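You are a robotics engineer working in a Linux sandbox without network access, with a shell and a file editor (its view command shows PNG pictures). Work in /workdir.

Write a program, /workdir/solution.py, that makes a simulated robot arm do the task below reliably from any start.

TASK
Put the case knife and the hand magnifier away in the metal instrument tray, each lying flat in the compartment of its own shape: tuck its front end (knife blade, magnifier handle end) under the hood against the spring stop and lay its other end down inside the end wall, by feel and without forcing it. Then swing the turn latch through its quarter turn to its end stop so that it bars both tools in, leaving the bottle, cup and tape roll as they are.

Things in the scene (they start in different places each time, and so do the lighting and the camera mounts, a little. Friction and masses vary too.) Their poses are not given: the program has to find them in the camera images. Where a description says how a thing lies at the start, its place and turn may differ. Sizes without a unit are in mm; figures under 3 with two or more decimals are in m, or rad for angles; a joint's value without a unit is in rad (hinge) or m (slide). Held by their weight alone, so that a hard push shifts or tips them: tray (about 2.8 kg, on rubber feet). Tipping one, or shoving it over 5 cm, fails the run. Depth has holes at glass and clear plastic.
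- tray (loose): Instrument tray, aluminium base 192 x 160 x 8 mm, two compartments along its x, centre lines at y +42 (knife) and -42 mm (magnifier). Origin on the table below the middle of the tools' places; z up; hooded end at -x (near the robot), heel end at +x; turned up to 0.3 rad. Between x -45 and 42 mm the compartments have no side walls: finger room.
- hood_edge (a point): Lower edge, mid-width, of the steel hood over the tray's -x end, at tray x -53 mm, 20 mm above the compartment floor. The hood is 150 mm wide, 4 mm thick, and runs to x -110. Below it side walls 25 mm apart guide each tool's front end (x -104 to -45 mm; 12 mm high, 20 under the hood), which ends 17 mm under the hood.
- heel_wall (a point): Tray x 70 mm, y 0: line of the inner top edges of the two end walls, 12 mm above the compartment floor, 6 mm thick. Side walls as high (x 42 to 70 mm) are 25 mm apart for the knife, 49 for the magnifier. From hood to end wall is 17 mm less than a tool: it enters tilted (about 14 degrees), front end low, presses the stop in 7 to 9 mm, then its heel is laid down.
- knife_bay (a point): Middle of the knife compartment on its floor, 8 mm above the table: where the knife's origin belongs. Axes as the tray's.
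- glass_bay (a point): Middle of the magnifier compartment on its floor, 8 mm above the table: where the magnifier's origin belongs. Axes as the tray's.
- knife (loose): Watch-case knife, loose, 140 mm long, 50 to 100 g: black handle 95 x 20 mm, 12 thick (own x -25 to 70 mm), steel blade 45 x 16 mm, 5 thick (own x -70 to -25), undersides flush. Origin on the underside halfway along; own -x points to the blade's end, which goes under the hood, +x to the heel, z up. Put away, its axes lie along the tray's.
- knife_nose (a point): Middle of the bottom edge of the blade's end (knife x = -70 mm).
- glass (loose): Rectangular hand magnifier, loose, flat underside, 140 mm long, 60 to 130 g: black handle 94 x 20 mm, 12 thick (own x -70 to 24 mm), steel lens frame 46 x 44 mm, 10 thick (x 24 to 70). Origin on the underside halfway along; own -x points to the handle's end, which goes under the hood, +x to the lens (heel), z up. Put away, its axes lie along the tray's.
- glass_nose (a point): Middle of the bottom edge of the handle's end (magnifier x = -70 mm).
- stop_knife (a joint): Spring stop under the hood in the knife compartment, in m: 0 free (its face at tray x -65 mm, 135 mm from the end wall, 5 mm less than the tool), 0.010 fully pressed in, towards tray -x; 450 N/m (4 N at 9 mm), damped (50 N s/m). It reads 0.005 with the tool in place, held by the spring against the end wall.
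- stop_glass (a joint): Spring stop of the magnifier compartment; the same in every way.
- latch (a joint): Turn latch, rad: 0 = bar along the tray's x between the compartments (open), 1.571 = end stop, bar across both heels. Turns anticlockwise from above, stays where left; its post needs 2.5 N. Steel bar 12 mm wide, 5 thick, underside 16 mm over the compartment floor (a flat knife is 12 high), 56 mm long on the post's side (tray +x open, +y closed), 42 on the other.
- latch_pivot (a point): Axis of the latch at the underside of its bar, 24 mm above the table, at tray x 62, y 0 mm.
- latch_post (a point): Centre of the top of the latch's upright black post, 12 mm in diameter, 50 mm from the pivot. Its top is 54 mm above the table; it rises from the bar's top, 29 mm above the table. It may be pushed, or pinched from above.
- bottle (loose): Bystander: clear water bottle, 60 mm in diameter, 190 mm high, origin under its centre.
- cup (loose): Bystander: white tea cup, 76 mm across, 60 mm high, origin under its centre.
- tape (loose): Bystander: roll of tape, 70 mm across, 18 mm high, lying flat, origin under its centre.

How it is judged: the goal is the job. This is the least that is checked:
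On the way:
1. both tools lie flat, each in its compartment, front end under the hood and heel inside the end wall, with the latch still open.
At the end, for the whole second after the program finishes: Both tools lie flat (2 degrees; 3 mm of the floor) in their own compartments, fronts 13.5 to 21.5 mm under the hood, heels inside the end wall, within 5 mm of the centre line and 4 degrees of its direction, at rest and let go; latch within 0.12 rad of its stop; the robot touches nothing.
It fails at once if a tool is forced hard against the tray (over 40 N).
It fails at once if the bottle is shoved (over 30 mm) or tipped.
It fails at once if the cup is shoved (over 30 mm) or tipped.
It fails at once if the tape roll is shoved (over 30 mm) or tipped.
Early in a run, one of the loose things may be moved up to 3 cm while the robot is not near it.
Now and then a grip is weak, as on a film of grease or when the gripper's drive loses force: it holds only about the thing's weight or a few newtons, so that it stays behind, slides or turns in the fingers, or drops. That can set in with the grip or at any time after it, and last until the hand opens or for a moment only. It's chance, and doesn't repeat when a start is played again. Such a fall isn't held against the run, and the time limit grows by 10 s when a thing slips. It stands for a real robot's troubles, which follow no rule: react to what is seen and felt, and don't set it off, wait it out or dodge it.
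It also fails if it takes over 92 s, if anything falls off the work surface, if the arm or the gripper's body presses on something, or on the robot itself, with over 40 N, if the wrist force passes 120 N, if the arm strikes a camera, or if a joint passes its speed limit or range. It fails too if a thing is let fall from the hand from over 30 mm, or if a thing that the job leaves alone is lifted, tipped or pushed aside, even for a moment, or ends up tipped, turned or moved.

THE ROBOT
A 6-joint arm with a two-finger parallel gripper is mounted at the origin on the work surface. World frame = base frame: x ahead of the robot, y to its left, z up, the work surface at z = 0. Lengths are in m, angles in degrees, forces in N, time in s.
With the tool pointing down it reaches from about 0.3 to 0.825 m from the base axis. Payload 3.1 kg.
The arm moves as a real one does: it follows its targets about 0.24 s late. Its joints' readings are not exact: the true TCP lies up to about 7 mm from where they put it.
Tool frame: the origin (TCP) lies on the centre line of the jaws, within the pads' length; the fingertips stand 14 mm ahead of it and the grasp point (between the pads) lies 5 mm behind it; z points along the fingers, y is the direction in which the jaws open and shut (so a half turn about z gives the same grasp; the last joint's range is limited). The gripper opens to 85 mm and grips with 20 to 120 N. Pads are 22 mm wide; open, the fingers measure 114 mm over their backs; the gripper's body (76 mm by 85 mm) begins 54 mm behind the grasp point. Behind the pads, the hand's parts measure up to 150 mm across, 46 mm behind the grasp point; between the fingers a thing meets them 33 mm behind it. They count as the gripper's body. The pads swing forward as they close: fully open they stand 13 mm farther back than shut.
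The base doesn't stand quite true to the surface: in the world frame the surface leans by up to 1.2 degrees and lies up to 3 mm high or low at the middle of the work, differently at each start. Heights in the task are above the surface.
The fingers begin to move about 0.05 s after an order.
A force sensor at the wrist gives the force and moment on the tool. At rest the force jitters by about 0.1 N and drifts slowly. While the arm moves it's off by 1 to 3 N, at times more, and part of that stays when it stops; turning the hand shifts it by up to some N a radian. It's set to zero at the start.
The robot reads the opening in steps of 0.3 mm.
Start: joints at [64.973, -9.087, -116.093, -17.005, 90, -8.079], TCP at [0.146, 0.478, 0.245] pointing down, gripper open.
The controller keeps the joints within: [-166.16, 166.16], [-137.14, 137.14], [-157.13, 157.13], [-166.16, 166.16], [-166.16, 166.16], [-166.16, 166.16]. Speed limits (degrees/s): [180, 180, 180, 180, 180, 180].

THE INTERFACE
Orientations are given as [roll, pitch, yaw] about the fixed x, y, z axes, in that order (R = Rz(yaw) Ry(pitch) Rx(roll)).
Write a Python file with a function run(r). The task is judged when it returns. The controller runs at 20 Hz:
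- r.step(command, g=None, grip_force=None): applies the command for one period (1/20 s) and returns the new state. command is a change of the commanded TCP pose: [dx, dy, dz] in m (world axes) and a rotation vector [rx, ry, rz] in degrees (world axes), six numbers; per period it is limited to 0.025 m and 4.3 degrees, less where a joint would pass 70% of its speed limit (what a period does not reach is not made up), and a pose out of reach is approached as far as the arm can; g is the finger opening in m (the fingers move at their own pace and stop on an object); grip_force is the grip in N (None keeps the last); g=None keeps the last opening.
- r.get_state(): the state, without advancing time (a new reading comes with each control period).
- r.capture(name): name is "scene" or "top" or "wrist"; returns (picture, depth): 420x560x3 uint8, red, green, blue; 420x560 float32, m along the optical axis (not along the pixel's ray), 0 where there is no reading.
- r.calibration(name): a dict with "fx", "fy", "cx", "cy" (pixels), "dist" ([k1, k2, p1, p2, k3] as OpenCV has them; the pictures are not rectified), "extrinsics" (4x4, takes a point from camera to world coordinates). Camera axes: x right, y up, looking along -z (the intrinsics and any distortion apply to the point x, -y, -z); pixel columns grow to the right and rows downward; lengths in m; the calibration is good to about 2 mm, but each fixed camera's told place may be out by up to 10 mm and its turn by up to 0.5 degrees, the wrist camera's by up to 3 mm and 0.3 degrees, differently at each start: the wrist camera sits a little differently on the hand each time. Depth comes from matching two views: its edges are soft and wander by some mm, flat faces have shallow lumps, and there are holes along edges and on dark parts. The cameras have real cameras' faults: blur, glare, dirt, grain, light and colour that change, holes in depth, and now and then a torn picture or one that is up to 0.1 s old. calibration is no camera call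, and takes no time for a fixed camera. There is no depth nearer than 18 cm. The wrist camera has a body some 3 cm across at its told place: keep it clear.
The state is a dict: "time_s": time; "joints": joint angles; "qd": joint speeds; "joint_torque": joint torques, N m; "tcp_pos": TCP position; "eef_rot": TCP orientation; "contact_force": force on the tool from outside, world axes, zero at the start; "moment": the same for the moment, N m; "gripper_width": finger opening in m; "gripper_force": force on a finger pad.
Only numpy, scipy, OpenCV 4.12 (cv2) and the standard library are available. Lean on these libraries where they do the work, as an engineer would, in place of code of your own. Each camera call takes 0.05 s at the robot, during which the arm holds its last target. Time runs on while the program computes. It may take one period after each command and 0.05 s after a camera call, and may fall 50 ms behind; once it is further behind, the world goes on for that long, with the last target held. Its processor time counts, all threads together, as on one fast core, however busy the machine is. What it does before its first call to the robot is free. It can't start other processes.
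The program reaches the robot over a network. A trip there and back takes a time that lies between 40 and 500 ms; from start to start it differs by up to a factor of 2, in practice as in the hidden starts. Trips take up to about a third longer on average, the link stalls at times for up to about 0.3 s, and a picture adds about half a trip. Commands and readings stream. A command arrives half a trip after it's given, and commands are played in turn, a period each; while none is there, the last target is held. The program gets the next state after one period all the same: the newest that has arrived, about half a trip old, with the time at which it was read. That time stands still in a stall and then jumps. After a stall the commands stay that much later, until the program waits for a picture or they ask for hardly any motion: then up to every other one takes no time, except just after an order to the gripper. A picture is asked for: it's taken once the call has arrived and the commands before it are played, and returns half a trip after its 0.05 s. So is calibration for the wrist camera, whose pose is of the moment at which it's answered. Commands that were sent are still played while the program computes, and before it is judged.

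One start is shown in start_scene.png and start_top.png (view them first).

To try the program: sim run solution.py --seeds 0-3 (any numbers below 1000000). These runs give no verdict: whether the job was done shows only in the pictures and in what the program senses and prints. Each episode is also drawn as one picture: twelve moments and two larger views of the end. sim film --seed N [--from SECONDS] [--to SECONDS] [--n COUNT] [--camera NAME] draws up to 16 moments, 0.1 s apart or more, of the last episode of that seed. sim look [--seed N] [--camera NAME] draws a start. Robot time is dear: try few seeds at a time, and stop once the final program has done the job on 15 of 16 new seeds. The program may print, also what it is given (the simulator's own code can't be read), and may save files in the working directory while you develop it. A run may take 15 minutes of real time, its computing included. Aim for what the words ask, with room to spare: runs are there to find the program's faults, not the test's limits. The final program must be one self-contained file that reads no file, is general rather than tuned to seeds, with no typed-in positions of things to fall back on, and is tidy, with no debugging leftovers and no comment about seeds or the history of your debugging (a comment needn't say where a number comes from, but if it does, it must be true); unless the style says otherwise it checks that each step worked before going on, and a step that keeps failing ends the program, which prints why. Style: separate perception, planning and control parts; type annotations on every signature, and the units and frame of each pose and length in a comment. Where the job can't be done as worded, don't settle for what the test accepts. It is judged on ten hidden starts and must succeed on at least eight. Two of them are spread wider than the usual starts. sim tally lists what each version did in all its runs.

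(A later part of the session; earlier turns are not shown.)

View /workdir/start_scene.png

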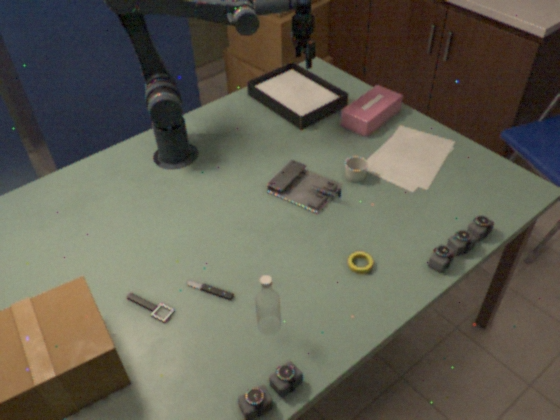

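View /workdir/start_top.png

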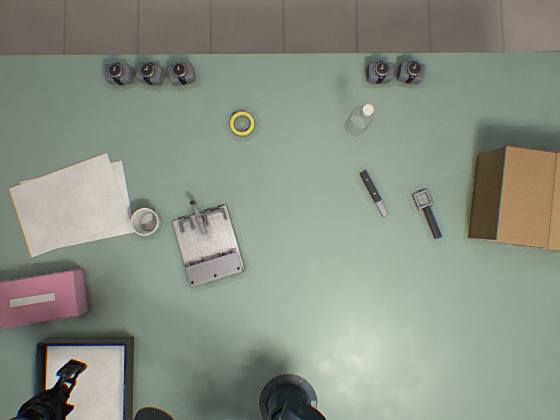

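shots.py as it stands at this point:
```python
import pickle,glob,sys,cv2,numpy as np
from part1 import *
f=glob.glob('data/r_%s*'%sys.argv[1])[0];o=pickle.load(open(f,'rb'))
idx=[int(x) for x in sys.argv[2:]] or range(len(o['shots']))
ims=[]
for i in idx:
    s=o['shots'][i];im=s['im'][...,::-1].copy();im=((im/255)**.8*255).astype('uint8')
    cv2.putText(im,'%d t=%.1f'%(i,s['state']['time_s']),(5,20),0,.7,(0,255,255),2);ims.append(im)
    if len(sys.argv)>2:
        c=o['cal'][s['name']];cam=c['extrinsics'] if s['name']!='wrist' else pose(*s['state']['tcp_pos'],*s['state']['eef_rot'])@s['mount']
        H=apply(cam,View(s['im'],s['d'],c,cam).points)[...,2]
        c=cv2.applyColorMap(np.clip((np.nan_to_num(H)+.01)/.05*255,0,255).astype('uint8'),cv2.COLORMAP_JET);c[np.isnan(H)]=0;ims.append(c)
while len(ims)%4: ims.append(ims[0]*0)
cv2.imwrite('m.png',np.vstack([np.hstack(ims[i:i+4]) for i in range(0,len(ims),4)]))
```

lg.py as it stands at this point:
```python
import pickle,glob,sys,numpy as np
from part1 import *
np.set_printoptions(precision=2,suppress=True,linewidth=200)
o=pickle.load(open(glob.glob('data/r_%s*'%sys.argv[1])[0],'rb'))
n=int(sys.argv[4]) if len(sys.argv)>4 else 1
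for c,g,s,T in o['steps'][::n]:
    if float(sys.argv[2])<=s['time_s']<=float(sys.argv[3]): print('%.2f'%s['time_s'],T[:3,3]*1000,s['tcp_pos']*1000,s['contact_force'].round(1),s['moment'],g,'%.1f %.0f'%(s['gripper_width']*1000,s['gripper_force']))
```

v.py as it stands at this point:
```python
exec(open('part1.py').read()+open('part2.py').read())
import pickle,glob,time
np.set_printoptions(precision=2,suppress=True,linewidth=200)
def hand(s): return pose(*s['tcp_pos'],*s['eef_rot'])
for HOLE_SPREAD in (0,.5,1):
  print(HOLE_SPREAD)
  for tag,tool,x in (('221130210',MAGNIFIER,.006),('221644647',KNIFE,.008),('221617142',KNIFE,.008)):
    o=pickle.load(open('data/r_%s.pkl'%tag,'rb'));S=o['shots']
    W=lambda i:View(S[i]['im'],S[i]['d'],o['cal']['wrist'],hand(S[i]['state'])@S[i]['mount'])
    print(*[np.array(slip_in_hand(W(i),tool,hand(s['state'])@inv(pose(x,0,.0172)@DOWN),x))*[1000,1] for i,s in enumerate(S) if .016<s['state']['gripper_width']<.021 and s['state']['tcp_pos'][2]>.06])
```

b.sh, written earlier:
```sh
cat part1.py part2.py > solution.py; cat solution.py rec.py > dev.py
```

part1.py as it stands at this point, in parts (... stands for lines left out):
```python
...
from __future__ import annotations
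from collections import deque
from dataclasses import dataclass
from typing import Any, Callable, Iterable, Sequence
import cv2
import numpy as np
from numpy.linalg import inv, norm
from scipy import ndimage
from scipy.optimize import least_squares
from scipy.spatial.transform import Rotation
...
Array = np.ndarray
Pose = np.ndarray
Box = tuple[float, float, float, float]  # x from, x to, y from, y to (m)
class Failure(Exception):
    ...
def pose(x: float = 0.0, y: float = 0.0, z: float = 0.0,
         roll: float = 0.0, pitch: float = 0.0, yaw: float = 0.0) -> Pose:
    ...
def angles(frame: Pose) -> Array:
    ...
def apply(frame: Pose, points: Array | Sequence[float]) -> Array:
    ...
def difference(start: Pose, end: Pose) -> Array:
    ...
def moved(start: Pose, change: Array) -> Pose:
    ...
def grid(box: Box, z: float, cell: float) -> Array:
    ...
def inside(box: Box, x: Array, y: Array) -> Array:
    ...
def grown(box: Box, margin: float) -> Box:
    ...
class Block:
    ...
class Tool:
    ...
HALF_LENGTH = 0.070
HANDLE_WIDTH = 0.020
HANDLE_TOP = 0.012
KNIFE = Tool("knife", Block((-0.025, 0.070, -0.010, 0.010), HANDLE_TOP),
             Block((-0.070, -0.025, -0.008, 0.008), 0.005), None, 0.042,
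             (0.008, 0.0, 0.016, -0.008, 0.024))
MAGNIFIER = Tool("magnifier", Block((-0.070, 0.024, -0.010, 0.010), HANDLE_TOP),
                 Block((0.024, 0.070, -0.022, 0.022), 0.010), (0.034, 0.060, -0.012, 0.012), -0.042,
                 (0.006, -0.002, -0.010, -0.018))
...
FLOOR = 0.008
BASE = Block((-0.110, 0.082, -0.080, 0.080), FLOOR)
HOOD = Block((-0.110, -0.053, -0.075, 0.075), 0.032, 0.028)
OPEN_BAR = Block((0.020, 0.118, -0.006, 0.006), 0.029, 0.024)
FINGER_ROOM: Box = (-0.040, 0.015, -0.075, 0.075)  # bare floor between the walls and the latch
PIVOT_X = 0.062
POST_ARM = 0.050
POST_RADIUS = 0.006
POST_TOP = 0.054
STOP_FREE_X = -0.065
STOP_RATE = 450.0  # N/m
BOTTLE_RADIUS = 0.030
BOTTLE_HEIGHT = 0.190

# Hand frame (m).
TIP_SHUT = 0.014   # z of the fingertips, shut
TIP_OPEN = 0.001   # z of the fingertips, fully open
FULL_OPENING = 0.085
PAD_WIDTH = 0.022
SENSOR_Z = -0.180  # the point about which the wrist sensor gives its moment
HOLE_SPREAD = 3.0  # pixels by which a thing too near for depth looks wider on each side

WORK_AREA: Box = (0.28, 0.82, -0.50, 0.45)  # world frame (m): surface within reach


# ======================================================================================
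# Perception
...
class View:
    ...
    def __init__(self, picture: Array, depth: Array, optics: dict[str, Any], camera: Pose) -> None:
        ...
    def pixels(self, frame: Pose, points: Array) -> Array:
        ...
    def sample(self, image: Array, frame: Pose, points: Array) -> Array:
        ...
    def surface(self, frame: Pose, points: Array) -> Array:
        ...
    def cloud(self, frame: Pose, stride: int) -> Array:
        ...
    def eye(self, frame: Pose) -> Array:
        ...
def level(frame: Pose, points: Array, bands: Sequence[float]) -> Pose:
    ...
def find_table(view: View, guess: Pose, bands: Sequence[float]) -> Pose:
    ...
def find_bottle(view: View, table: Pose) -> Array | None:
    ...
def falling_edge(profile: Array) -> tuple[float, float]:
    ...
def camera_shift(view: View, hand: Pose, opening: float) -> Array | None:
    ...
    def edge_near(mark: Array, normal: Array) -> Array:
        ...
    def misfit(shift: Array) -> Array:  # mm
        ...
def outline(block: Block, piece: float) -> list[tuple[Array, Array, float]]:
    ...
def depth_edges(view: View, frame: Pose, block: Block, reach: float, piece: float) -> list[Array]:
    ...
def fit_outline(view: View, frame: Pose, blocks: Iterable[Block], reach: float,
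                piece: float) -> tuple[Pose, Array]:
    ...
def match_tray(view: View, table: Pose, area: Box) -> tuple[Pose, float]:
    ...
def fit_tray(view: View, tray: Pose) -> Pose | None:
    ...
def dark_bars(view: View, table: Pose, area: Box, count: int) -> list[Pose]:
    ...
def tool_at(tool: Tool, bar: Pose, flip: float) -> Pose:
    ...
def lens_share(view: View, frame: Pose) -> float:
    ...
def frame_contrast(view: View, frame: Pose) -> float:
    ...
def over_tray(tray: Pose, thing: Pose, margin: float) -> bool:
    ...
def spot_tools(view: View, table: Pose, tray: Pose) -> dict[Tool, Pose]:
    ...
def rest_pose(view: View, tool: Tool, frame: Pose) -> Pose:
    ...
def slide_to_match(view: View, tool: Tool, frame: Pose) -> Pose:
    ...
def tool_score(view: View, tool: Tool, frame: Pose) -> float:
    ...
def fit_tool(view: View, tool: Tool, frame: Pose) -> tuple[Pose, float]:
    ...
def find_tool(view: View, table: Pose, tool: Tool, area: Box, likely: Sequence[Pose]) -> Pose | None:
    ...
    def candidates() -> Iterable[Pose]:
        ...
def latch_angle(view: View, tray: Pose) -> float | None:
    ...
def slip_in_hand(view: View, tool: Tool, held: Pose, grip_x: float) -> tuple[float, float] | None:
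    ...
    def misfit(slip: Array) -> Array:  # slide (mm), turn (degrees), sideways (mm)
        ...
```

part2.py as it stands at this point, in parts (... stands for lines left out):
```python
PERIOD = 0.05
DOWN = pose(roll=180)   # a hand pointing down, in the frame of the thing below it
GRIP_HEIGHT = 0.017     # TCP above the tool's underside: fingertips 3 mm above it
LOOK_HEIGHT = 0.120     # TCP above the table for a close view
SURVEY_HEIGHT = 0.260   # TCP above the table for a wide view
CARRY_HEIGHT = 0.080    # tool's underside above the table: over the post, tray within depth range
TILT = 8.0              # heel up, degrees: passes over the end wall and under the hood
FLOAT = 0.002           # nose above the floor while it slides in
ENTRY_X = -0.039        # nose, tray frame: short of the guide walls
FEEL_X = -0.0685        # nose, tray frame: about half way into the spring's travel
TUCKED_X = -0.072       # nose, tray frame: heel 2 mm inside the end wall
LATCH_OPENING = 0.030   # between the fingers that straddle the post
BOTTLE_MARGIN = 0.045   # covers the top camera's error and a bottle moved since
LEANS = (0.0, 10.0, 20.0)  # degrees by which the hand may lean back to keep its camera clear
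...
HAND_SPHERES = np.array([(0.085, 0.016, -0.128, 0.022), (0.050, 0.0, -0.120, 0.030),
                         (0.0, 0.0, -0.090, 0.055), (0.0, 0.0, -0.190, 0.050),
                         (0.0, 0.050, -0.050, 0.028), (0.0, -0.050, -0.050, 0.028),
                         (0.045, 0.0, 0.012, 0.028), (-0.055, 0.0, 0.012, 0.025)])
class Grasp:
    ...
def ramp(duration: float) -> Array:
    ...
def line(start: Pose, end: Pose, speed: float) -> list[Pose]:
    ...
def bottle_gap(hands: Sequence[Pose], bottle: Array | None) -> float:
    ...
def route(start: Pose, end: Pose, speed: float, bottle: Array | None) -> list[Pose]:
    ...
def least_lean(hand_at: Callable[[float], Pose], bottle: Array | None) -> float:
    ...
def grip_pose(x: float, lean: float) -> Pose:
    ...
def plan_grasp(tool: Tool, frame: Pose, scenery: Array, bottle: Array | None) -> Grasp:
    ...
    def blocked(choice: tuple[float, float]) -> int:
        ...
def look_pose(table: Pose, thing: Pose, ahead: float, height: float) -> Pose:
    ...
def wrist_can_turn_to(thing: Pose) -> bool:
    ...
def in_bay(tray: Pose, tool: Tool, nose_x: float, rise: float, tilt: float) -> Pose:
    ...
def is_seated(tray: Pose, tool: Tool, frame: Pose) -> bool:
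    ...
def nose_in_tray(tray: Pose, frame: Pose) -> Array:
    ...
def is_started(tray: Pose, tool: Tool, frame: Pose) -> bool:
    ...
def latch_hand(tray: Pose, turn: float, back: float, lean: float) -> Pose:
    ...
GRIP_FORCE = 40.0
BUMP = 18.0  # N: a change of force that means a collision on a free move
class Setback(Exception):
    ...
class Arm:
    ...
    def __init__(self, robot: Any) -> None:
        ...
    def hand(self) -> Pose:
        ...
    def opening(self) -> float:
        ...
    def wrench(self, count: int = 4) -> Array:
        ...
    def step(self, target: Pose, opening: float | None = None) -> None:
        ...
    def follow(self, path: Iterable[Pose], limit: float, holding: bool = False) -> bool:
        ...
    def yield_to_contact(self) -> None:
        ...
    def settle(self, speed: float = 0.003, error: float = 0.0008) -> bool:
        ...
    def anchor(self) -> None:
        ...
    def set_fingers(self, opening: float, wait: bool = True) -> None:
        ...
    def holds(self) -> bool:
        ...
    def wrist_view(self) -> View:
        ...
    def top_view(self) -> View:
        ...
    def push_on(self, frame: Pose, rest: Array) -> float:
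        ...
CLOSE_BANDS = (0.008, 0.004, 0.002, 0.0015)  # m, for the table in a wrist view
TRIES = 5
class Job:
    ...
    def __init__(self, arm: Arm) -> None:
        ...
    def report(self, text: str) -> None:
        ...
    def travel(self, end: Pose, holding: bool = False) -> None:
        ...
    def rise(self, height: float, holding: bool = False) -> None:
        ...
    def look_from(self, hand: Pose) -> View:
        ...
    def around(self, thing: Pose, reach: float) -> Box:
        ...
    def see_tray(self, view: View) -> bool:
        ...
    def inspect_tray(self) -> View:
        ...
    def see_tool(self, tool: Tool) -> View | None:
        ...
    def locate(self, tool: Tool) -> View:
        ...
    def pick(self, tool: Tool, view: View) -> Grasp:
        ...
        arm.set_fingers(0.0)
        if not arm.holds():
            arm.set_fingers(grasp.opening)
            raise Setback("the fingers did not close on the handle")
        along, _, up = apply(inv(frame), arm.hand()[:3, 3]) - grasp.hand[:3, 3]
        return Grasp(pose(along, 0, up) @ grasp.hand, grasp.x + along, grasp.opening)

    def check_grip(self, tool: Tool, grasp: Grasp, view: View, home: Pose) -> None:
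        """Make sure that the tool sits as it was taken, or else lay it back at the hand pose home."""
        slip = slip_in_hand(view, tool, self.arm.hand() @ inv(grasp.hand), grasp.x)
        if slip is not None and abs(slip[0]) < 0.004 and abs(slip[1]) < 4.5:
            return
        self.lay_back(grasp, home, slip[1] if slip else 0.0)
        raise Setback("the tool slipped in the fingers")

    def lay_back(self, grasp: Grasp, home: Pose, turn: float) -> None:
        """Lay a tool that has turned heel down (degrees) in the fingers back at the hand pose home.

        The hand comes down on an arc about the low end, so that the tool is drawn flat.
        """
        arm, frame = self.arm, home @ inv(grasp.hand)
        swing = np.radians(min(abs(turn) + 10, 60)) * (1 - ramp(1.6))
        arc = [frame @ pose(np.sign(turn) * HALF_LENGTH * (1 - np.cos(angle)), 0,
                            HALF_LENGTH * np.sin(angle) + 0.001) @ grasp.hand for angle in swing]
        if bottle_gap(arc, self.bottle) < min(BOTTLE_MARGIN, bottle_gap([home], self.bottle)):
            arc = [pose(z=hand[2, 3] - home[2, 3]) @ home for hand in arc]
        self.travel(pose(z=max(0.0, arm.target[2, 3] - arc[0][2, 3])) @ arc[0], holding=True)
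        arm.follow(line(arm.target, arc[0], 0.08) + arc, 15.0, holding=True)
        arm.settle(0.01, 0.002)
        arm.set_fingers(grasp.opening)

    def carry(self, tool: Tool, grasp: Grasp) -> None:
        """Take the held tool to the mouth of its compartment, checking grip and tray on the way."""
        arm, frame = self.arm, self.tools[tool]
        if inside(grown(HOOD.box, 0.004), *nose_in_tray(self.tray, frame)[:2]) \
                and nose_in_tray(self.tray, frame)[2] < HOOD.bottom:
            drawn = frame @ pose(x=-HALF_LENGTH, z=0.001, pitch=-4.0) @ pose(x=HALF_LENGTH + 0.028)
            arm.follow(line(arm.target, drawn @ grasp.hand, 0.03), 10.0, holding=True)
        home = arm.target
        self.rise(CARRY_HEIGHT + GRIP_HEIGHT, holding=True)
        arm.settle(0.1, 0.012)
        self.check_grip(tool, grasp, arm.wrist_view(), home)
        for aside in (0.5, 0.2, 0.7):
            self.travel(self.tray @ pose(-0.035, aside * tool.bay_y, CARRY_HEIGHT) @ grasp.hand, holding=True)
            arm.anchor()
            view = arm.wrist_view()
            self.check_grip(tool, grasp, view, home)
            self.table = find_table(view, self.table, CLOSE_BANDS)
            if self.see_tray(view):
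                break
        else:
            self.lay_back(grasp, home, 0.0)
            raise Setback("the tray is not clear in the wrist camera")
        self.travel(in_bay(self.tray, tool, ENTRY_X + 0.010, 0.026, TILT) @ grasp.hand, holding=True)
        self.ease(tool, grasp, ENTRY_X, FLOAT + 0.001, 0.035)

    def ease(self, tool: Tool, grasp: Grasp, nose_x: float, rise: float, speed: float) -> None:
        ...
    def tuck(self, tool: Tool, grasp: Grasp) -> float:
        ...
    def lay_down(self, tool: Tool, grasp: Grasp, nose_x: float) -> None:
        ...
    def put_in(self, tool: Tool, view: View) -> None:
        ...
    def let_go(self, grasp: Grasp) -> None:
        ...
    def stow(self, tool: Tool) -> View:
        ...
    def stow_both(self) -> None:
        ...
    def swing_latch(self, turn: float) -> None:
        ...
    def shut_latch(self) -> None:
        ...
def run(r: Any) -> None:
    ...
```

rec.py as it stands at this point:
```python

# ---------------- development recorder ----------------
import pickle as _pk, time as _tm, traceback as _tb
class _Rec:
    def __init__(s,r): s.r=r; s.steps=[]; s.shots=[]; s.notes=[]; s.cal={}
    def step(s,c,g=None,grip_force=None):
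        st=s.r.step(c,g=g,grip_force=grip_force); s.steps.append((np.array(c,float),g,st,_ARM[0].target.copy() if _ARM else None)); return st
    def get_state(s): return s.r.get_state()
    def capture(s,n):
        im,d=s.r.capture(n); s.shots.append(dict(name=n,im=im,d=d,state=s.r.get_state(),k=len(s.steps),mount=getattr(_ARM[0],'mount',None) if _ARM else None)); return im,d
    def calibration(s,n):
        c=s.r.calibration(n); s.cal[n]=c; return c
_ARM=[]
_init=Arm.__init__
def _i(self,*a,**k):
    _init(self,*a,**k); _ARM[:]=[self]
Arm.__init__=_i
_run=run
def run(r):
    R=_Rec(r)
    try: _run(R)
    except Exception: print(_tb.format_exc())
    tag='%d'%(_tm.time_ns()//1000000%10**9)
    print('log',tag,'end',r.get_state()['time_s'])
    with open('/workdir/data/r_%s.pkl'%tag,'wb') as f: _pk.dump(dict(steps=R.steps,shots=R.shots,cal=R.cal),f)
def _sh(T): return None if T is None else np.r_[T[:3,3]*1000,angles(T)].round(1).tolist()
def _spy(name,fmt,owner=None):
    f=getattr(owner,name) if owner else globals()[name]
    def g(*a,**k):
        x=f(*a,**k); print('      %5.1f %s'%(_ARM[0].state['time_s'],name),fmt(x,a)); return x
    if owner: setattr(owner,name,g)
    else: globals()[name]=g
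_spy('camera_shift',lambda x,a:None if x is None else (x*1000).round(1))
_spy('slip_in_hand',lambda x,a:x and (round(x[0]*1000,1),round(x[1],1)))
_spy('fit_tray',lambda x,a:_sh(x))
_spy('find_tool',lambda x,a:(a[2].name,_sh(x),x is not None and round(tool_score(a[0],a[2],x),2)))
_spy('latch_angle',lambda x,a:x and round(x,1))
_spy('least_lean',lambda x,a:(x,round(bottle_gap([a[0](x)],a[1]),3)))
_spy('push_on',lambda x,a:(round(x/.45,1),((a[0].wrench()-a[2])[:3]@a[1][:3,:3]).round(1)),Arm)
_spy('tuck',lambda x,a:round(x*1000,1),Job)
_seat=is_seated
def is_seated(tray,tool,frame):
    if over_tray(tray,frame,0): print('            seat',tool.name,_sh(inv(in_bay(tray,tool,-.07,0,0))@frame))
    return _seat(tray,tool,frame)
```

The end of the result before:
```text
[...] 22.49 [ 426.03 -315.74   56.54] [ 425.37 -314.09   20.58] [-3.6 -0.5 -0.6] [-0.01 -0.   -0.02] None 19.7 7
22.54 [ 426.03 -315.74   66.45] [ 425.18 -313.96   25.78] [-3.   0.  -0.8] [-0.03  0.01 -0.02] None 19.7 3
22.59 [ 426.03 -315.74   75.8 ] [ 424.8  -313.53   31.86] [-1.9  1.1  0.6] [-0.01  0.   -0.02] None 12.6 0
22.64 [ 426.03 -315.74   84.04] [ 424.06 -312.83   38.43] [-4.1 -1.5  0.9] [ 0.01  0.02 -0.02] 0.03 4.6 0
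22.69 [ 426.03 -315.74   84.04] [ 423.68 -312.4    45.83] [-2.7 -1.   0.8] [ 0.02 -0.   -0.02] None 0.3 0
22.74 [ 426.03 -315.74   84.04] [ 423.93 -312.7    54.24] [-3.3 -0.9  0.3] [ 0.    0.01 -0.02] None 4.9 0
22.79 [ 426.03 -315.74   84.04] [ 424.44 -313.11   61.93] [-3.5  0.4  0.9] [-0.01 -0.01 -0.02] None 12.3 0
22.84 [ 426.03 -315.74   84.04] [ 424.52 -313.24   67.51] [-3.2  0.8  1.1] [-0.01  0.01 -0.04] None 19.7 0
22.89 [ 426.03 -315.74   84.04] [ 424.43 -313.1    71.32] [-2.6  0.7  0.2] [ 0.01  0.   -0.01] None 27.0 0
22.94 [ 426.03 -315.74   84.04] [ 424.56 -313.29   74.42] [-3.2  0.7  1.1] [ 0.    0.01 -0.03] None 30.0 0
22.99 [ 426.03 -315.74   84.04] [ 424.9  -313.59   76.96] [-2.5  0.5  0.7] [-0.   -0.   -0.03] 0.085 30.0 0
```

```bash
cd /workdir; python3 - <<'E'
s=open('part1.py').read()
s=s.replace("HOLE_SPREAD = 3.0","HOLE_SPREAD = 0.7")
open('part1.py','w').write(s)
s=open('part2.py').read()
a=s.index('    def check_grip('); b=s.index('    def lay_back(')
s=s[:a]+'''    def check_grip(self, tool: Tool, grasp: Grasp, home: Pose) -> View:
        """A wrist view that shows the tool firmly as it was taken; else it is laid back at hand pose home."""
        arm = self.arm
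        for _ in range(2):
            view = arm.wrist_view()
            slip = slip_in_hand(view, tool, arm.hand() @ inv(grasp.hand), grasp.x)
            firm = arm.state["gripper_force"] > GRIP_FORCE / 2
            if firm and slip is not None and abs(slip[0]) < 0.004 and abs(slip[1]) < 5.5:
                return view
        self.lay_back(grasp, home, slip[1] if slip else 0.0)
        raise Setback("the tool slipped in the fingers")

'''+s[b:]
s=s.replace("self.check_grip(tool, grasp, arm.wrist_view(), home)","self.check_grip(tool, grasp, home)")
s=s.replace("""            view = arm.wrist_view()
            self.check_grip(tool, grasp, view, home)
""","""            view = self.check_grip(tool, grasp, home)
""")
open('part2.py','w').write(s)
s=open('rec.py').read()
s=s.replace("x and (round(x[0]*1000,1),round(x[1],1))","x and '%.1f mm %.1f deg'%(x[0]*1000,x[1])")
open('rec.py','w').write(s)
E
sh b.sh; sim run dev.py --seeds 2-3
```

```text
seed 2: ran (80.02 s, 2.99 s of it while the program computed)
  peaks (forces smoothed over 0.04 s; joint_speed as a share of its limit): {'wrist_N': 9.38, 'joint_speed': 0.38}
  printed:
            4.8 camera_shift [ 1.7 -0.6 -0. ]
            4.8 find_tool ('knife', [533.3, -237.9, -8.5, 0.7, 0.4, -8.3], 0.92)
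      4.8 s  taking the knife
            4.8 least_lean (0.0, 0.094)
            8.7 slip_in_hand -0.2 mm 2.9 deg
           11.0 slip_in_hand 0.1 mm 0.7 deg
           11.0 fit_tray [577.4, 68.4, -4.1, 0.5, 0.5, -13.7]
           14.8 push_on (4.2, array([2. , 0.4, 0.2]))
           16.2 push_on (7.0, array([3. , 0.4, 0.1]))
           16.2 tuck -0.3
           20.4 fit_tray [577.4, 68.1, -3.9, 0.5, 0.5, -13.6]
           20.4 latch_angle 8.4
           20.4 find_tool ('knife', [589.1, 108.6, 4.7, 0.5, 0.6, -13.5], 0.86)
                seat knife [1.8, 0.2, 0.3, 0.0, 0.1, 0.1]
     20.4 s  the knife is seated
           23.3 find_tool ('magnifier', [554.0, -111.1, -6.6, 0.6, 0.4, -9.3], 0.93)
     23.3 s  taking the magnifier
           23.3 least_lean (0.0, 0.082)
           27.3 slip_in_hand 0.4 mm -0.8 deg
           28.9 slip_in_hand 0.5 mm -2.4 deg
           28.9 fit_tray None
           30.2 slip_in_hand 0.4 mm -1.3 deg
           30.2 fit_tray None
           31.5 slip_in_hand 0.2 mm -2.0 deg
           31.5 fit_tray None
     35.6 s  magnifier: the tray is not clear in the wrist camera
           37.8 find_tool ('magnifier', [554.5, -111.5, -6.6, 0.6, 0.4, -9.7], 0.93)
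     37.8 s  taking the magnifier
           37.8 least_lean (0.0, 0.081)
           41.9 slip_in_hand -0.4 mm -1.7 deg
           43.6 slip_in_hand -0.6 mm -0.7 deg
           43.6 fit_tray None
           45.0 slip_in_hand -0.5 mm -2.6 deg
           45.0 fit_tray None
           46.3 slip_in_hand -0.4 mm -0.7 deg
           46.3 fit_tray None
     50.3 s  magnifier: the tray is not clear in the wrist camera
           52.3 find_tool ('magnifier', [554.2, -111.8, -6.6, 0.6, 0.4, -9.5], 0.92)
     52.3 s  taking the magnifier
           52.3 least_lean (0.0, 0.082)
           56.3 slip_in_hand 0.0 mm -2.5 deg
           58.0 slip_in_hand -0.0 mm -1.4 deg
           58.0 fit_tray None
           59.2 slip_in_hand -0.0 mm -0.1 deg
           59.2 fit_tray [577.0, 68.4, -4.2, 0.5, 0.4, -13.8]
           63.0 push_on (5.5, array([2.6, 0.1, 0. ]))
           63.8 push_on (8.3, array([4. , 0.1, 0.4]))
           63.8 tuck -0.7
           68.0 fit_tray [577.7, 68.0, -3.9, 0.5, 0.5, -13.7]
           68.0 latch_angle 8.6
           68.0 find_tool ('magnifier', [568.0, 27.2, 3.8, 0.5, 0.6, -14.1], 0.91)
                seat magnifier [0.2, 0.1, 0.1, -0.0, 0.1, -0.4]
     68.0 s  the magnifier is seated
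                seat knife [0.9, 0.2, 0.3, 0.0, 0.0, -0.0]
           68.0 least_lean (0.0, 0.164)
           78.5 fit_tray [577.0, 68.2, -4.1, 0.5, 0.6, -13.6]
           78.5 latch_angle 89.6
     78.5 s  the latch is shut
    log 221889433 end 78.6167
seed 3: ran (56.02 s, 1.52 s of it while the program computed)
  peaks (forces smoothed over 0.04 s; joint_speed as a share of its limit): {'wrist_N': 5.8, 'joint_speed': 0.42}
  printed:
            5.4 camera_shift [-1.  -0.1  1.7]
            5.4 find_tool ('knife', [479.0, -279.5, -9.6, 0.7, -0.5, -7.4], 0.94)
      5.4 s  taking the knife
            5.4 least_lean (0.0, 0.141)
            9.4 slip_in_hand 0.1 mm -0.7 deg
           12.3 slip_in_hand -0.3 mm 0.8 deg
           12.3 fit_tray [572.4, 164.7, -5.5, 0.2, -0.5, 3.1]
           16.1 push_on (4.4, array([2.1, 0.1, 0.1]))
           17.6 push_on (7.4, array([ 3.2, -0.7, -0. ]))
           17.6 tuck -0.6
           21.7 fit_tray [572.7, 164.6, -5.3, 0.3, -0.6, 3.5]
           21.7 latch_angle 4.8
           21.7 find_tool ('knife', [571.2, 206.4, 3.1, 0.2, -0.6, 2.5], 0.89)
                seat knife [1.1, -0.2, 0.2, -0.1, -0.0, -1.0]
     21.7 s  the knife is seated
           23.9 find_tool ('magnifier', [520.9, -121.5, -7.8, 0.4, -0.6, 8.4], 0.93)
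     23.9 s  taking the magnifier
           23.9 least_lean (10.0, 0.064)
     27.8 s  magnifier: the tool left the fingers
           29.4 find_tool ('magnifier', [520.6, -122.0, -7.8, 0.4, -0.6, 8.4], 0.93)
     29.4 s  taking the magnifier
           29.4 least_lean (10.0, 0.064)
           33.6 slip_in_hand 0.5 mm 1.9 deg
           35.6 slip_in_hand 0.5 mm 0.6 deg
           35.6 fit_tray [572.4, 164.1, -5.5, 0.3, -0.6, 3.1]
           39.3 push_on (5.0, array([ 2.2,  0. , -0. ]))
           40.1 push_on (8.2, array([ 3.5, -0. ,  0.2]))
           40.1 tuck -0.2
           44.8 fit_tray [573.2, 164.3, -5.2, 0.3, -0.6, 3.1]
           44.8 latch_angle 5.1
           44.8 find_tool ('magnifier', [575.1, 123.1, 2.5, 0.3, -0.0, 3.4], 0.92)
                seat magnifier [-0.2, 0.8, -0.0, 0.0, 0.5, 0.3]
     44.8 s  the magnifier is seated
                seat knife [1.2, 0.2, 0.1, -0.1, -0.0, -0.3]
           44.8 least_lean (0.0, 0.232)
           54.5 fit_tray [572.9, 164.0, -5.4, 0.3, -0.6, 3.2]
           54.5 latch_angle 86.9
     54.5 s  the latch is shut
    log 221850943 end 54.65
seed 2 drawn, picture: /workdir/pics/film_20_2.png
seed 3 drawn, picture: /workdir/pics/film_20_3.png
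2 run
```

```bash
cd /workdir; python3 shots.py 221889433 3 7 8 9; python3 lg.py 221850943 47 54.5 2| cut -c1-160
```

View /workdir/m.png

View /workdir/pics/film_20_3.png

```text
47.08 [684.06 174.54  59.37] [684.98 174.58  70.31] [ 0.1 -1.4  0.4] [-0.02  0.01 -0.02] None 30.0 0
47.18 [684.06 174.54  54.64] [685.88 174.77  67.01] [ 0.8 -0.9  0.5] [-0.02  0.03 -0.01] None 30.0 0
47.28 [684.06 174.54  50.65] [685.92 174.8   62.52] [ 0.2 -0.6 -0. ] [-0.02  0.02 -0.01] None 30.0 0
47.38 [684.06 174.54  47.89] [685.03 174.65  56.94] [-0.4 -0.1 -0.3] [-0.02  0.01 -0.  ] None 30.0 0
47.48 [684.06 174.54  46.86] [684.61 174.6   52.73] [ 0.6 -1.  -0.1] [-0.02  0.02 -0.  ] None 30.0 0
47.58 [683.97 175.15  46.87] [684.33 174.57  49.78] [ 0.  -1.2 -0.4] [-0.02  0.01  0.  ] None 30.0 0
47.68 [683.67 176.92  46.87] [684.28 174.55  48.31] [ 0.2 -0.9 -0.1] [-0.02  0.01 -0.  ] None 30.0 0
47.78 [683.09 179.73  46.88] [684.2  175.08  47.66] [ 0.3 -1.3  0. ] [-0.02  0.01 -0.01] None 30.0 0
47.88 [682.11 183.42  46.89] [683.79 176.53  47.21] [ 0.5 -1.2 -0.4] [-0.02  0.01 -0.  ] None 30.0 0
47.98 [680.6  187.85  46.9 ] [683.05 179.23  46.94] [ 0.2 -1.  -1.1] [-0.03  0.02 -0.01] None 30.0 0
48.08 [678.44 192.84  46.91] [682.14 182.92  46.99] [-0.4 -1.4 -0.1] [-0.03  0.02 -0.01] None 30.0 0
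48.18 [676.38 196.27  46.91] [681.28 185.67  46.96] [ 1.6 -3.3  1.3] [-0.53 -0.22 -0.01] None 30.0 1
48.27 [674.13 199.28  46.9 ] [680.12 189.24  46.86] [ 2.3 -2.6  3. ] [-0.51 -0.39 -0.01] None 30.0 1
48.38 [671.5  202.29  46.9 ] [677.56 193.08  45.22] [ 1.9 -2.8  2.2] [-0.49 -0.38  0.  ] None 30.0 1
48.48 [668.51 205.21  46.88] [674.84 196.35  43.33] [ 3.3 -2.   2.6] [-0.46 -0.39 -0.  ] None 30.0 1
48.58 [665.19 207.94  46.87] [671.84 199.44  42.06] [ 2.5 -2.1  2. ] [-0.42 -0.46 -0.01] None 30.0 1
48.68 [661.6  210.42  46.85] [669.02 202.53  42.08] [ 2.6 -1.8  1.3] [-0.32 -0.59  0.01] None 30.0 2
48.78 [657.81 212.58  46.82] [665.82 205.49  42.1 ] [ 4.4 -0.6  0.7] [-0.19 -0.69  0.02] None 30.0 2
48.88 [653.91 214.38  46.79] [662.28 208.19  42.05] [ 3.5 -0.5  1. ] [-0.13 -0.7   0.01] None 30.0 2
48.98 [649.98 215.81  46.77] [658.53 210.54  42.  ] [ 4.1 -2.2  0.8] [-0.07 -0.7   0.02] None 30.0 2
49.08 [646.13 216.87  46.73] [654.65 212.53  41.97] [ 3.  -0.2  0.4] [-0.05 -0.66  0.01] None 30.0 1
49.18 [642.44 217.59  46.7 ] [650.74 214.13  41.92] [ 3.8 -1.2  1.1] [-0.03 -0.62  0.01] None 30.0 1
49.28 [639.02 218.01  46.67] [646.9  215.33  41.88] [3.5 0.3 1.5] [-0.03 -0.58  0.02] None 30.0 1
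49.38 [635.94 218.19  46.65] [643.2  216.15  41.83] [3.3 0.8 1.4] [-0.06 -0.55  0.  ] None 30.0 1
49.48 [633.27 218.19  46.62] [639.75 216.66  41.79] [2.8 0.4 1.1] [-0.07 -0.53  0.  ] None 30.0 1
49.58 [631.1  218.09  46.6 ] [636.62 216.9   41.73] [ 3.3 -0.6  0.8] [-0.09 -0.5   0.  ] None 30.0 1
49.68 [629.48 217.95  46.58] [633.89 216.97  41.72] [ 1.8 -0.3  0.5] [-0.1  -0.47 -0.01] None 30.0 1
49.78 [628.46 217.84  46.57] [631.63 216.89  41.66] [ 2.  -1.   0.3] [-0.14 -0.47 -0.  ] None 30.0 1
49.88 [628.11 217.79  46.57] [629.91 216.77  41.64] [ 1.9 -1.3  0.4] [-0.14 -0.46 -0.  ] None 30.0 1
49.98 [628.11 217.79  46.57] [628.33 216.7   41.81] [ 2.3 -1.  -2.5] [-0.15 -0.42 -0.01] None 30.0 1
50.08 [628.11 217.79  46.57] [627.7  216.89  42.86] [ 1.4 -0.5 -1.9] [-0.11 -0.34 -0.01] None 30.0 1
50.17 [628.11 217.79  46.57] [627.84 217.77  44.75] [ 0.1 -0.1 -0. ] [-0.02 -0.01  0.  ] None 30.0 0
50.28 [628.11 217.79  46.57] [627.9  218.11  45.86] [-0.5  0.  -0. ] [-0.02  0.01 -0.  ] None 30.0 0
50.38 [628.11 217.79  46.57] [627.94 218.12  46.26] [-0.1  0.1 -0.2] [-0.01  0.02  0.  ] None 30.0 0
50.48 [628.11 217.79  46.57] [627.97 218.12  46.45] [-0.2  0.  -0. ] [-0.01  0.01 -0.  ] None 30.0 0
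50.58 [627.5  217.71  46.56] [627.96 218.12  46.53] [-0.1  0.2 -0.1] [-0.01  0.02 -0.  ] None 30.0 0
50.67 [626.88 217.62  46.56] [627.8  218.07  46.57] [ 0.3  0.1 -0.4] [-0.01 -0.04 -0.  ] None 30.0 0
50.77 [626.27 217.52  46.55] [627.6  217.94  46.65] [ 2.4  0.2 -1.6] [ 0.04 -0.43  0.  ] None 30.0 1
50.88 [625.66 217.42  46.54] [627.06 217.84  46.66] [ 2.1  0.6 -1.8] [ 0.09 -0.45 -0.  ] None 30.0 1
50.98 [625.05 217.3   46.54] [626.44 217.74  46.63] [ 2.4  1.  -1.6] [ 0.12 -0.45  0.01] None 30.0 1
51.08 [626.44 217.74  46.63] [625.82 217.64  46.63] [ 2.3  0.9 -1.2] [ 0.14 -0.44  0.01] None 30.0 1
51.18 [626.44 217.74  46.63] [625.63 217.62  46.61] [ 2.3  0.9 -1.1] [ 0.14 -0.42  0.  ] None 30.0 1
51.28 [627.22 217.73  46.64] [625.63 217.68  46.64] [ 2.5  0.9 -1.6] [ 0.14 -0.42  0.01] None 30.0 1
51.38 [630.65 217.67  46.67] [625.61 217.74  46.62] [ 2.4  0.9 -1.4] [ 0.15 -0.44  0.02] None 30.0 1
51.48 [631.44 217.66  48.3 ] [626.33 217.93  47.28] [-0.3  0.2 -1.4] [-0.02  0.06 -0.  ] None 30.0 0
51.58 [631.44 217.66  58.65] [629.52 218.62  50.52] [-0.1  0.6  0.6] [-0.01  0.    0.  ] None 30.0 0
51.68 [631.44 217.66  72.54] [629.47 218.66  50.64] [ 0.3  0.1 -0.1] [ 0.   -0.01  0.01] None 30.0 0
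51.78 [631.44 217.66  82.88] [628.63 218.49  55.16] [ 0.4  0.1 -1. ] [ 0.    0.02 -0.  ] None 30.0 0
51.88 [631.44 217.66  84.5 ] [630.56 218.87  67.71] [ 0.2 -0.8  1.1] [-0.01  0.01 -0.  ] None 30.6 0
51.98 [630.85 217.28  84.77] [631.27 219.05  76.76] [-0.2 -0.3  0.9] [-0.01  0.01  0.01] None 44.5 0
52.08 [629.2  216.21  85.54] [630.88 218.72  80.83] [-1.   0.2 -0.3] [-0.01  0.02 -0.01] None 59.2 0
52.18 [626.6  214.53  86.73] [631.12 217.89  84.01] [-0.9 -0.2  0.2] [-0.01  0.02  0.  ] None 73.4 0
52.28 [623.21 212.33  88.3 ] [631.81 217.1   88.32] [0.4 0.2 1.1] [-0.02  0.   -0.01] None 84.6 0
52.38 [619.14 209.7   90.18] [629.68 215.56  90.05] [-1.5  0.1 -0.3] [-0.01  0.02  0.  ] None 84.9 0
52.48 [614.53 206.71  92.31] [626.31 213.45  91.38] [-0.3 -0.4 -0.1] [-0.01  0.02 -0.  ] None 84.9 0
52.58 [609.52 203.47  94.62] [622.2  210.89  92.94] [0.2 2.  1.1] [-0.01  0.02 -0.01] None 84.9 0
52.68 [604.24 200.05  97.05] [617.5  207.97  94.69] [ 0.5  0.5 -0.1] [-0.    0.01  0.01] None 84.9 0
52.78 [598.83 196.55  99.55] [612.39 204.79  96.64] [ 0.9 -0.1  0.3] [ 0.    0.03 -0.01] None 84.9 0
52.88 [593.42 193.04 102.05] [607.18 201.48  98.9 ] [ 0.6 -0.   0.7] [-0.01  0.03 -0.  ] None 84.9 0
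52.98 [588.14 189.63 104.49] [602.03 198.06 101.56] [-0.1  0.5  0.1] [-0.02  0.02 -0.01] None 84.9 0
53.08 [583.13 186.38 106.8 ] [596.76 194.64 104.09] [-0.5  0.1 -0.2] [-0.01  0.01 -0.01] None 84.9 0
53.18 [578.52 183.4  108.92] [591.58 191.27 106.56] [-0.6 -0.2  0.3] [-0.01  0.02 -0.01] None 84.9 0
53.28 [574.45 180.77 110.8 ] [586.64 188.07 108.93] [ 0.5 -0.1 -0.7] [-0.01  0.02 -0.01] None 84.9 0
53.38 [571.05 178.56 112.37] [582.09 185.1  111.15] [ 0.1 -1.5  0.2] [-0.01  0.   -0.  ] None 84.9 0
53.48 [568.46 176.89 113.57] [578.09 182.47 113.18] [ 0.7 -0.8 -0.3] [-0.03  0.02 -0.01] None 84.9 0
53.58 [566.8  175.81 114.33] [574.74 180.26 114.92] [ 1.2 -1.3 -0.4] [-0.01  0.03 -0.01] None 84.9 0
53.68 [566.22 175.44 114.6 ] [572.16 178.54 116.31] [-0.1 -1.4 -0.6] [-0.03  0.02 -0.  ] None 84.9 0
53.78 [566.22 175.44 114.6 ] [570.44 177.41 117.22] [ 1.1 -1.6  0.3] [-0.03  0.02 -0.01] None 84.9 0
53.88 [566.22 175.44 114.6 ] [568.87 176.5  116.91] [ 0.  -1.4 -0.2] [-0.01  0.01 -0.01] None 84.9 0
53.98 [566.22 175.44 114.6 ] [567.43 175.97 115.7 ] [ 0.2 -0.9 -0.3] [-0.02  0.02 -0.01] None 84.9 0
54.08 [566.22 175.44 114.6 ] [566.97 175.74 115.36] [ 0.3 -0.8 -0. ] [-0.02  0.   -0.01] None 84.9 0
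54.18 [566.22 175.44 114.6 ] [566.58 175.59 114.98] [ 0.4 -0.8  0.2] [-0.03  0.02 -0.01] None 84.9 0
54.28 [566.22 175.44 114.6 ] [566.41 175.52 114.8 ] [ 0.4 -0.9  0.1] [-0.02  0.01 -0.01] None 84.9 0
```

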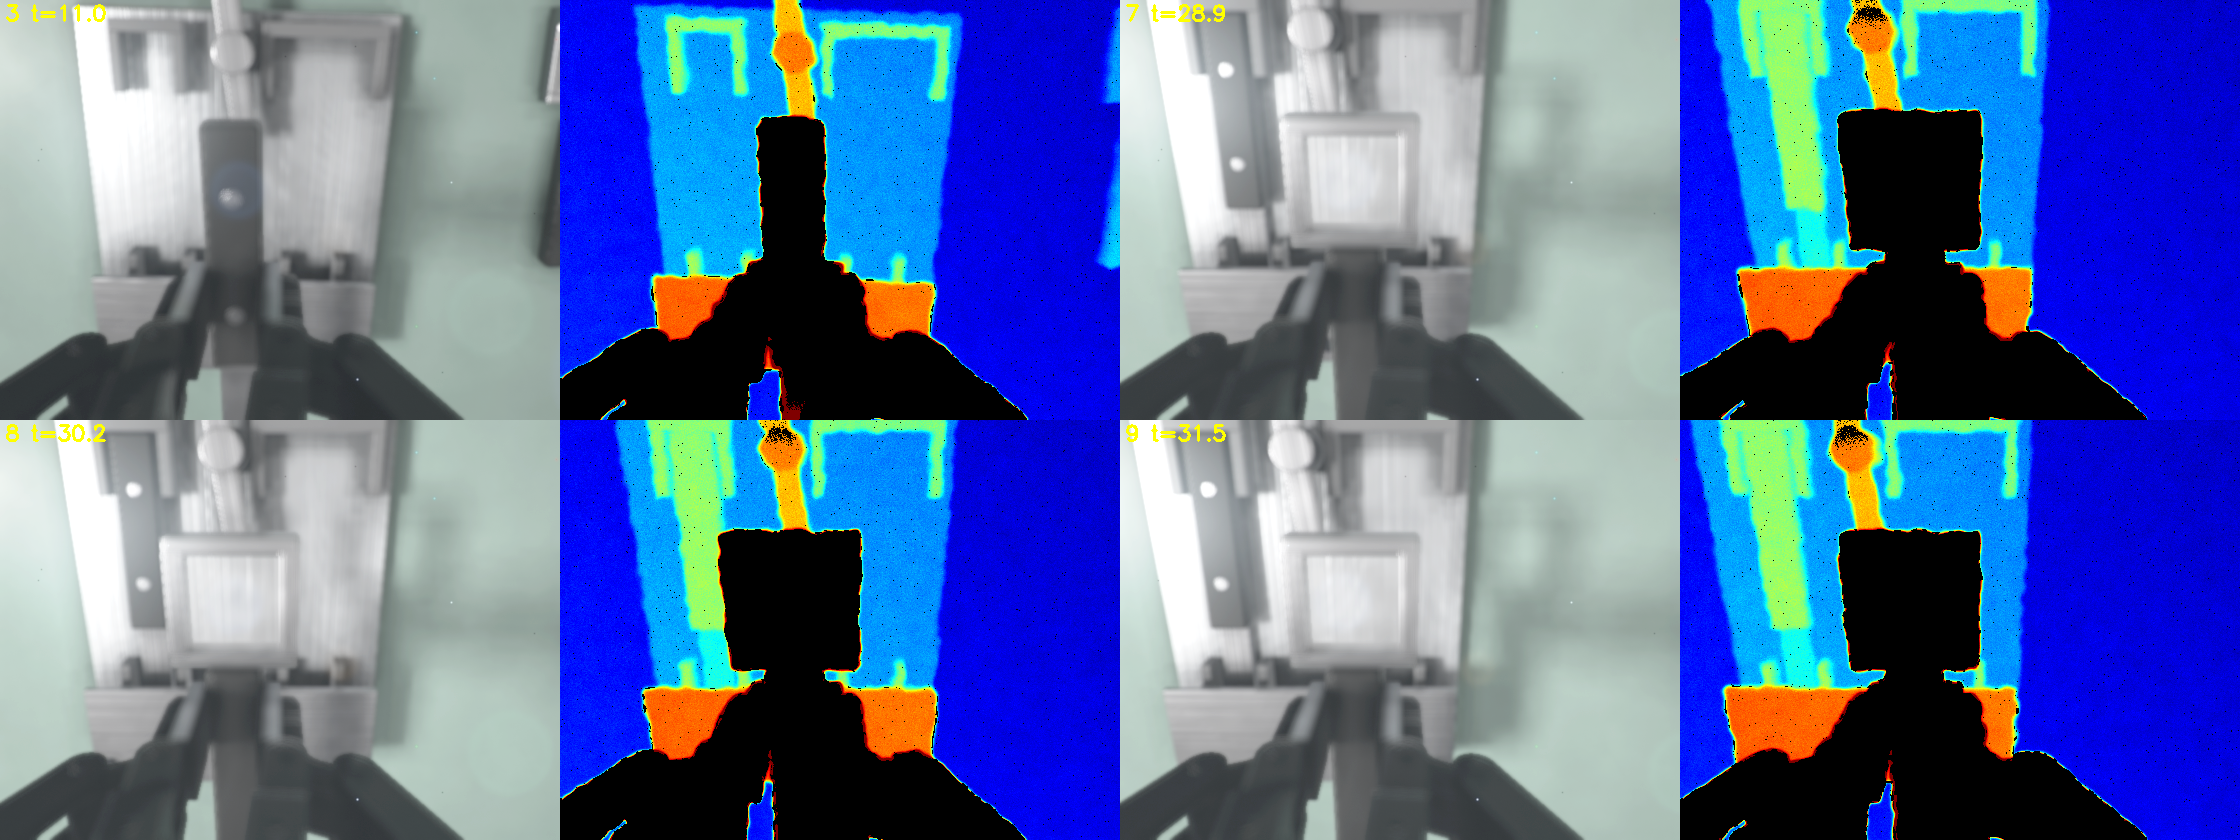

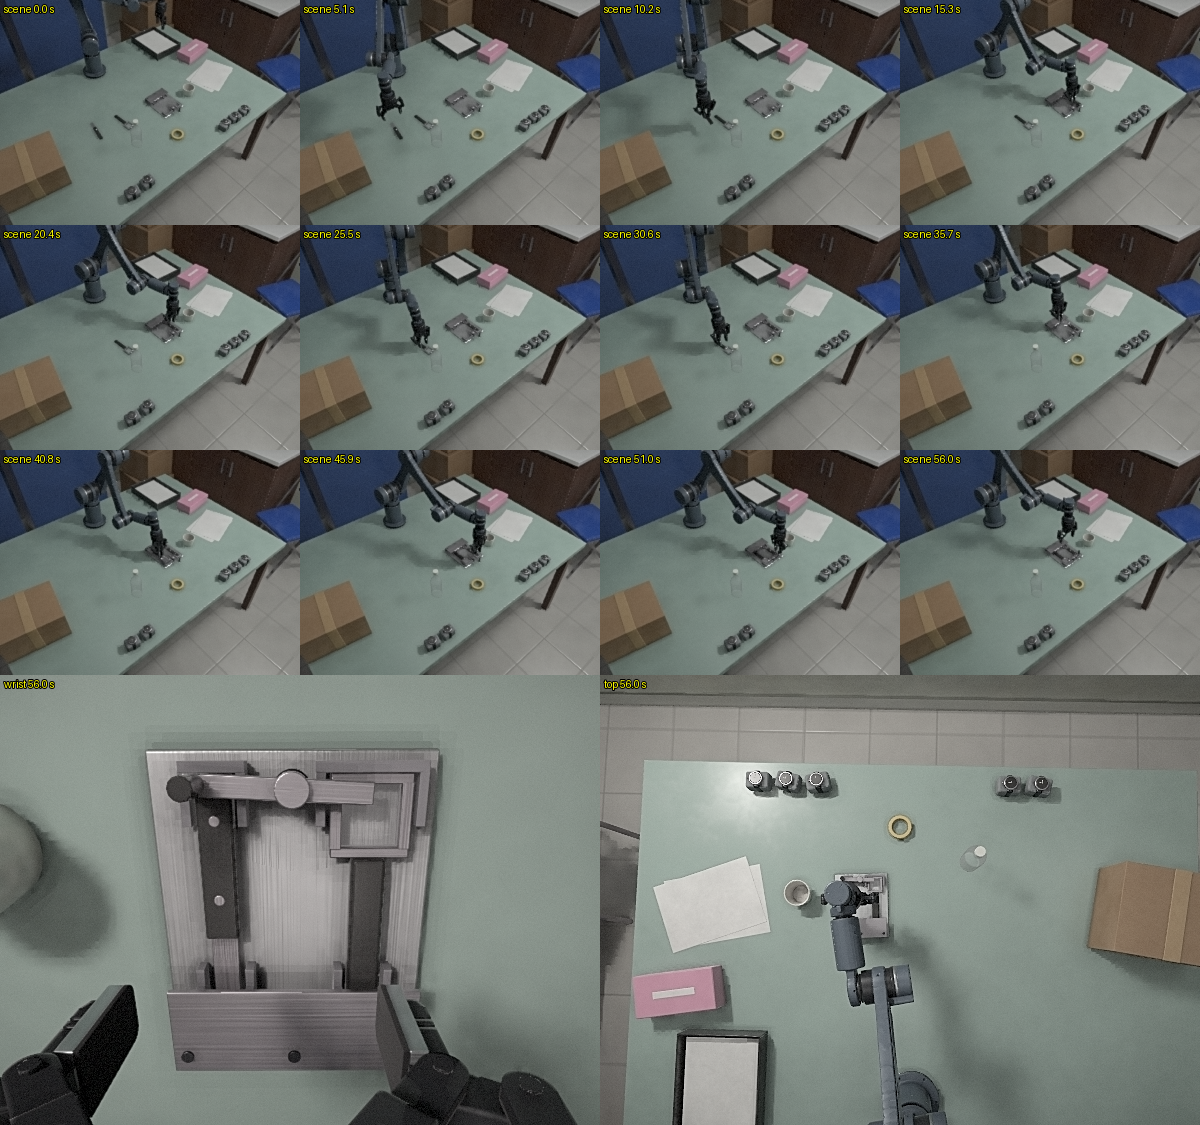

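```bash
cd /workdir; cat > v.py <<'E'
exec(open('part1.py').read()+open('part2.py').read())
import pickle,glob,time
np.set_printoptions(precision=3,suppress=True,linewidth=200)
def V(o): return View(o[0],o[1],o[2],np.array(o[2]['extrinsics']))
for f in sorted(glob.glob('data/s_*'))[:8]:
    o=pickle.load(open(f,'rb'))
    v=V(o['top']);F=find_table(v,np.eye(4),(.02,.01,.006,.004));p=v.cloud(F,1)
    p=p[(p[:,2]>.08)&(p[:,0]>.25)&(p[:,0]<.95)]
    b=p[p[:,1]<-.42];print(np.percentile(b,[1,50,99],axis=0).ravel(),len(b),(p[:,1]>0).sum(), np.percentile(p[p[:,1]>0],[1,99],axis=0).ravel() if (p[:,1]>0).any() else '')
E
python3 v.py; python3 - <<'E'
import pickle,numpy as np
for t in ('221889433','221850943'):
    o=pickle.load(open('/workdir/data/r_%s.pkl'%t,'rb'))
    F=np.array([s['contact_force'] for _,_,s,_ in o['steps']]);T=np.array([s['time_s'] for _,_,s,_ in o['steps']])
    n=np.linalg.norm(F,axis=1);print([(round(a,1),f.round(1)) for a,f,x in zip(T,F,n) if x>7][::2]); print('stale',np.sum(np.diff(T)==0))
E
```

```text
[ 0.444 -0.715  0.084  0.563 -0.606  0.159  0.69  -0.513  0.168] 7779 0 
[ 0.441 -0.676  0.085  0.559 -0.593  0.158  0.683 -0.521  0.165] 6466 1 [0.301 0.556 0.08  0.301 0.556 0.08 ]
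[ 0.433 -0.685  0.085  0.55  -0.582  0.159  0.675 -0.502  0.167] 7326 5 [0.277 0.644 0.08  0.287 0.67  0.081]
[ 0.439 -0.685  0.085  0.558 -0.589  0.158  0.683 -0.512  0.165] 7454 0 
[ 0.433 -0.698  0.085  0.552 -0.597  0.159  0.677 -0.512  0.167] 7524 1 [0.331 0.689 0.08  0.331 0.689 0.08 ]
[ 0.426 -0.684  0.086  0.544 -0.592  0.16   0.668 -0.516  0.167] 6845 0 
[ 0.439 -0.7    0.085  0.556 -0.601  0.159  0.68  -0.521  0.167] 7430 4 [0.281 0.594 0.081 0.308 0.685 0.082]
[ 0.443 -0.665  0.085  0.557 -0.584  0.16   0.683 -0.516  0.167] 6543 1 [0.27  0.573 0.081 0.27  0.573 0.081]
[(np.float64(18.4), array([ 0.2, -1.8,  7. ])), (np.float64(42.2), array([ -3. , -14.2,   0. ])), (np.float64(75.0), array([ 8.4, -3.2, -3.7])), (np.float64(75.1), array([ 6.6, -2.4, -2.9])), (np.float64(75.2), array([ 6.8, -2.9, -3. ])), (np.float64(75.4), array([ 6.8, -1.7, -7.3]))]
stale 12
[(np.float64(23.1), array([ -1.8, -12.5,   0.7]))]
stale 1
```

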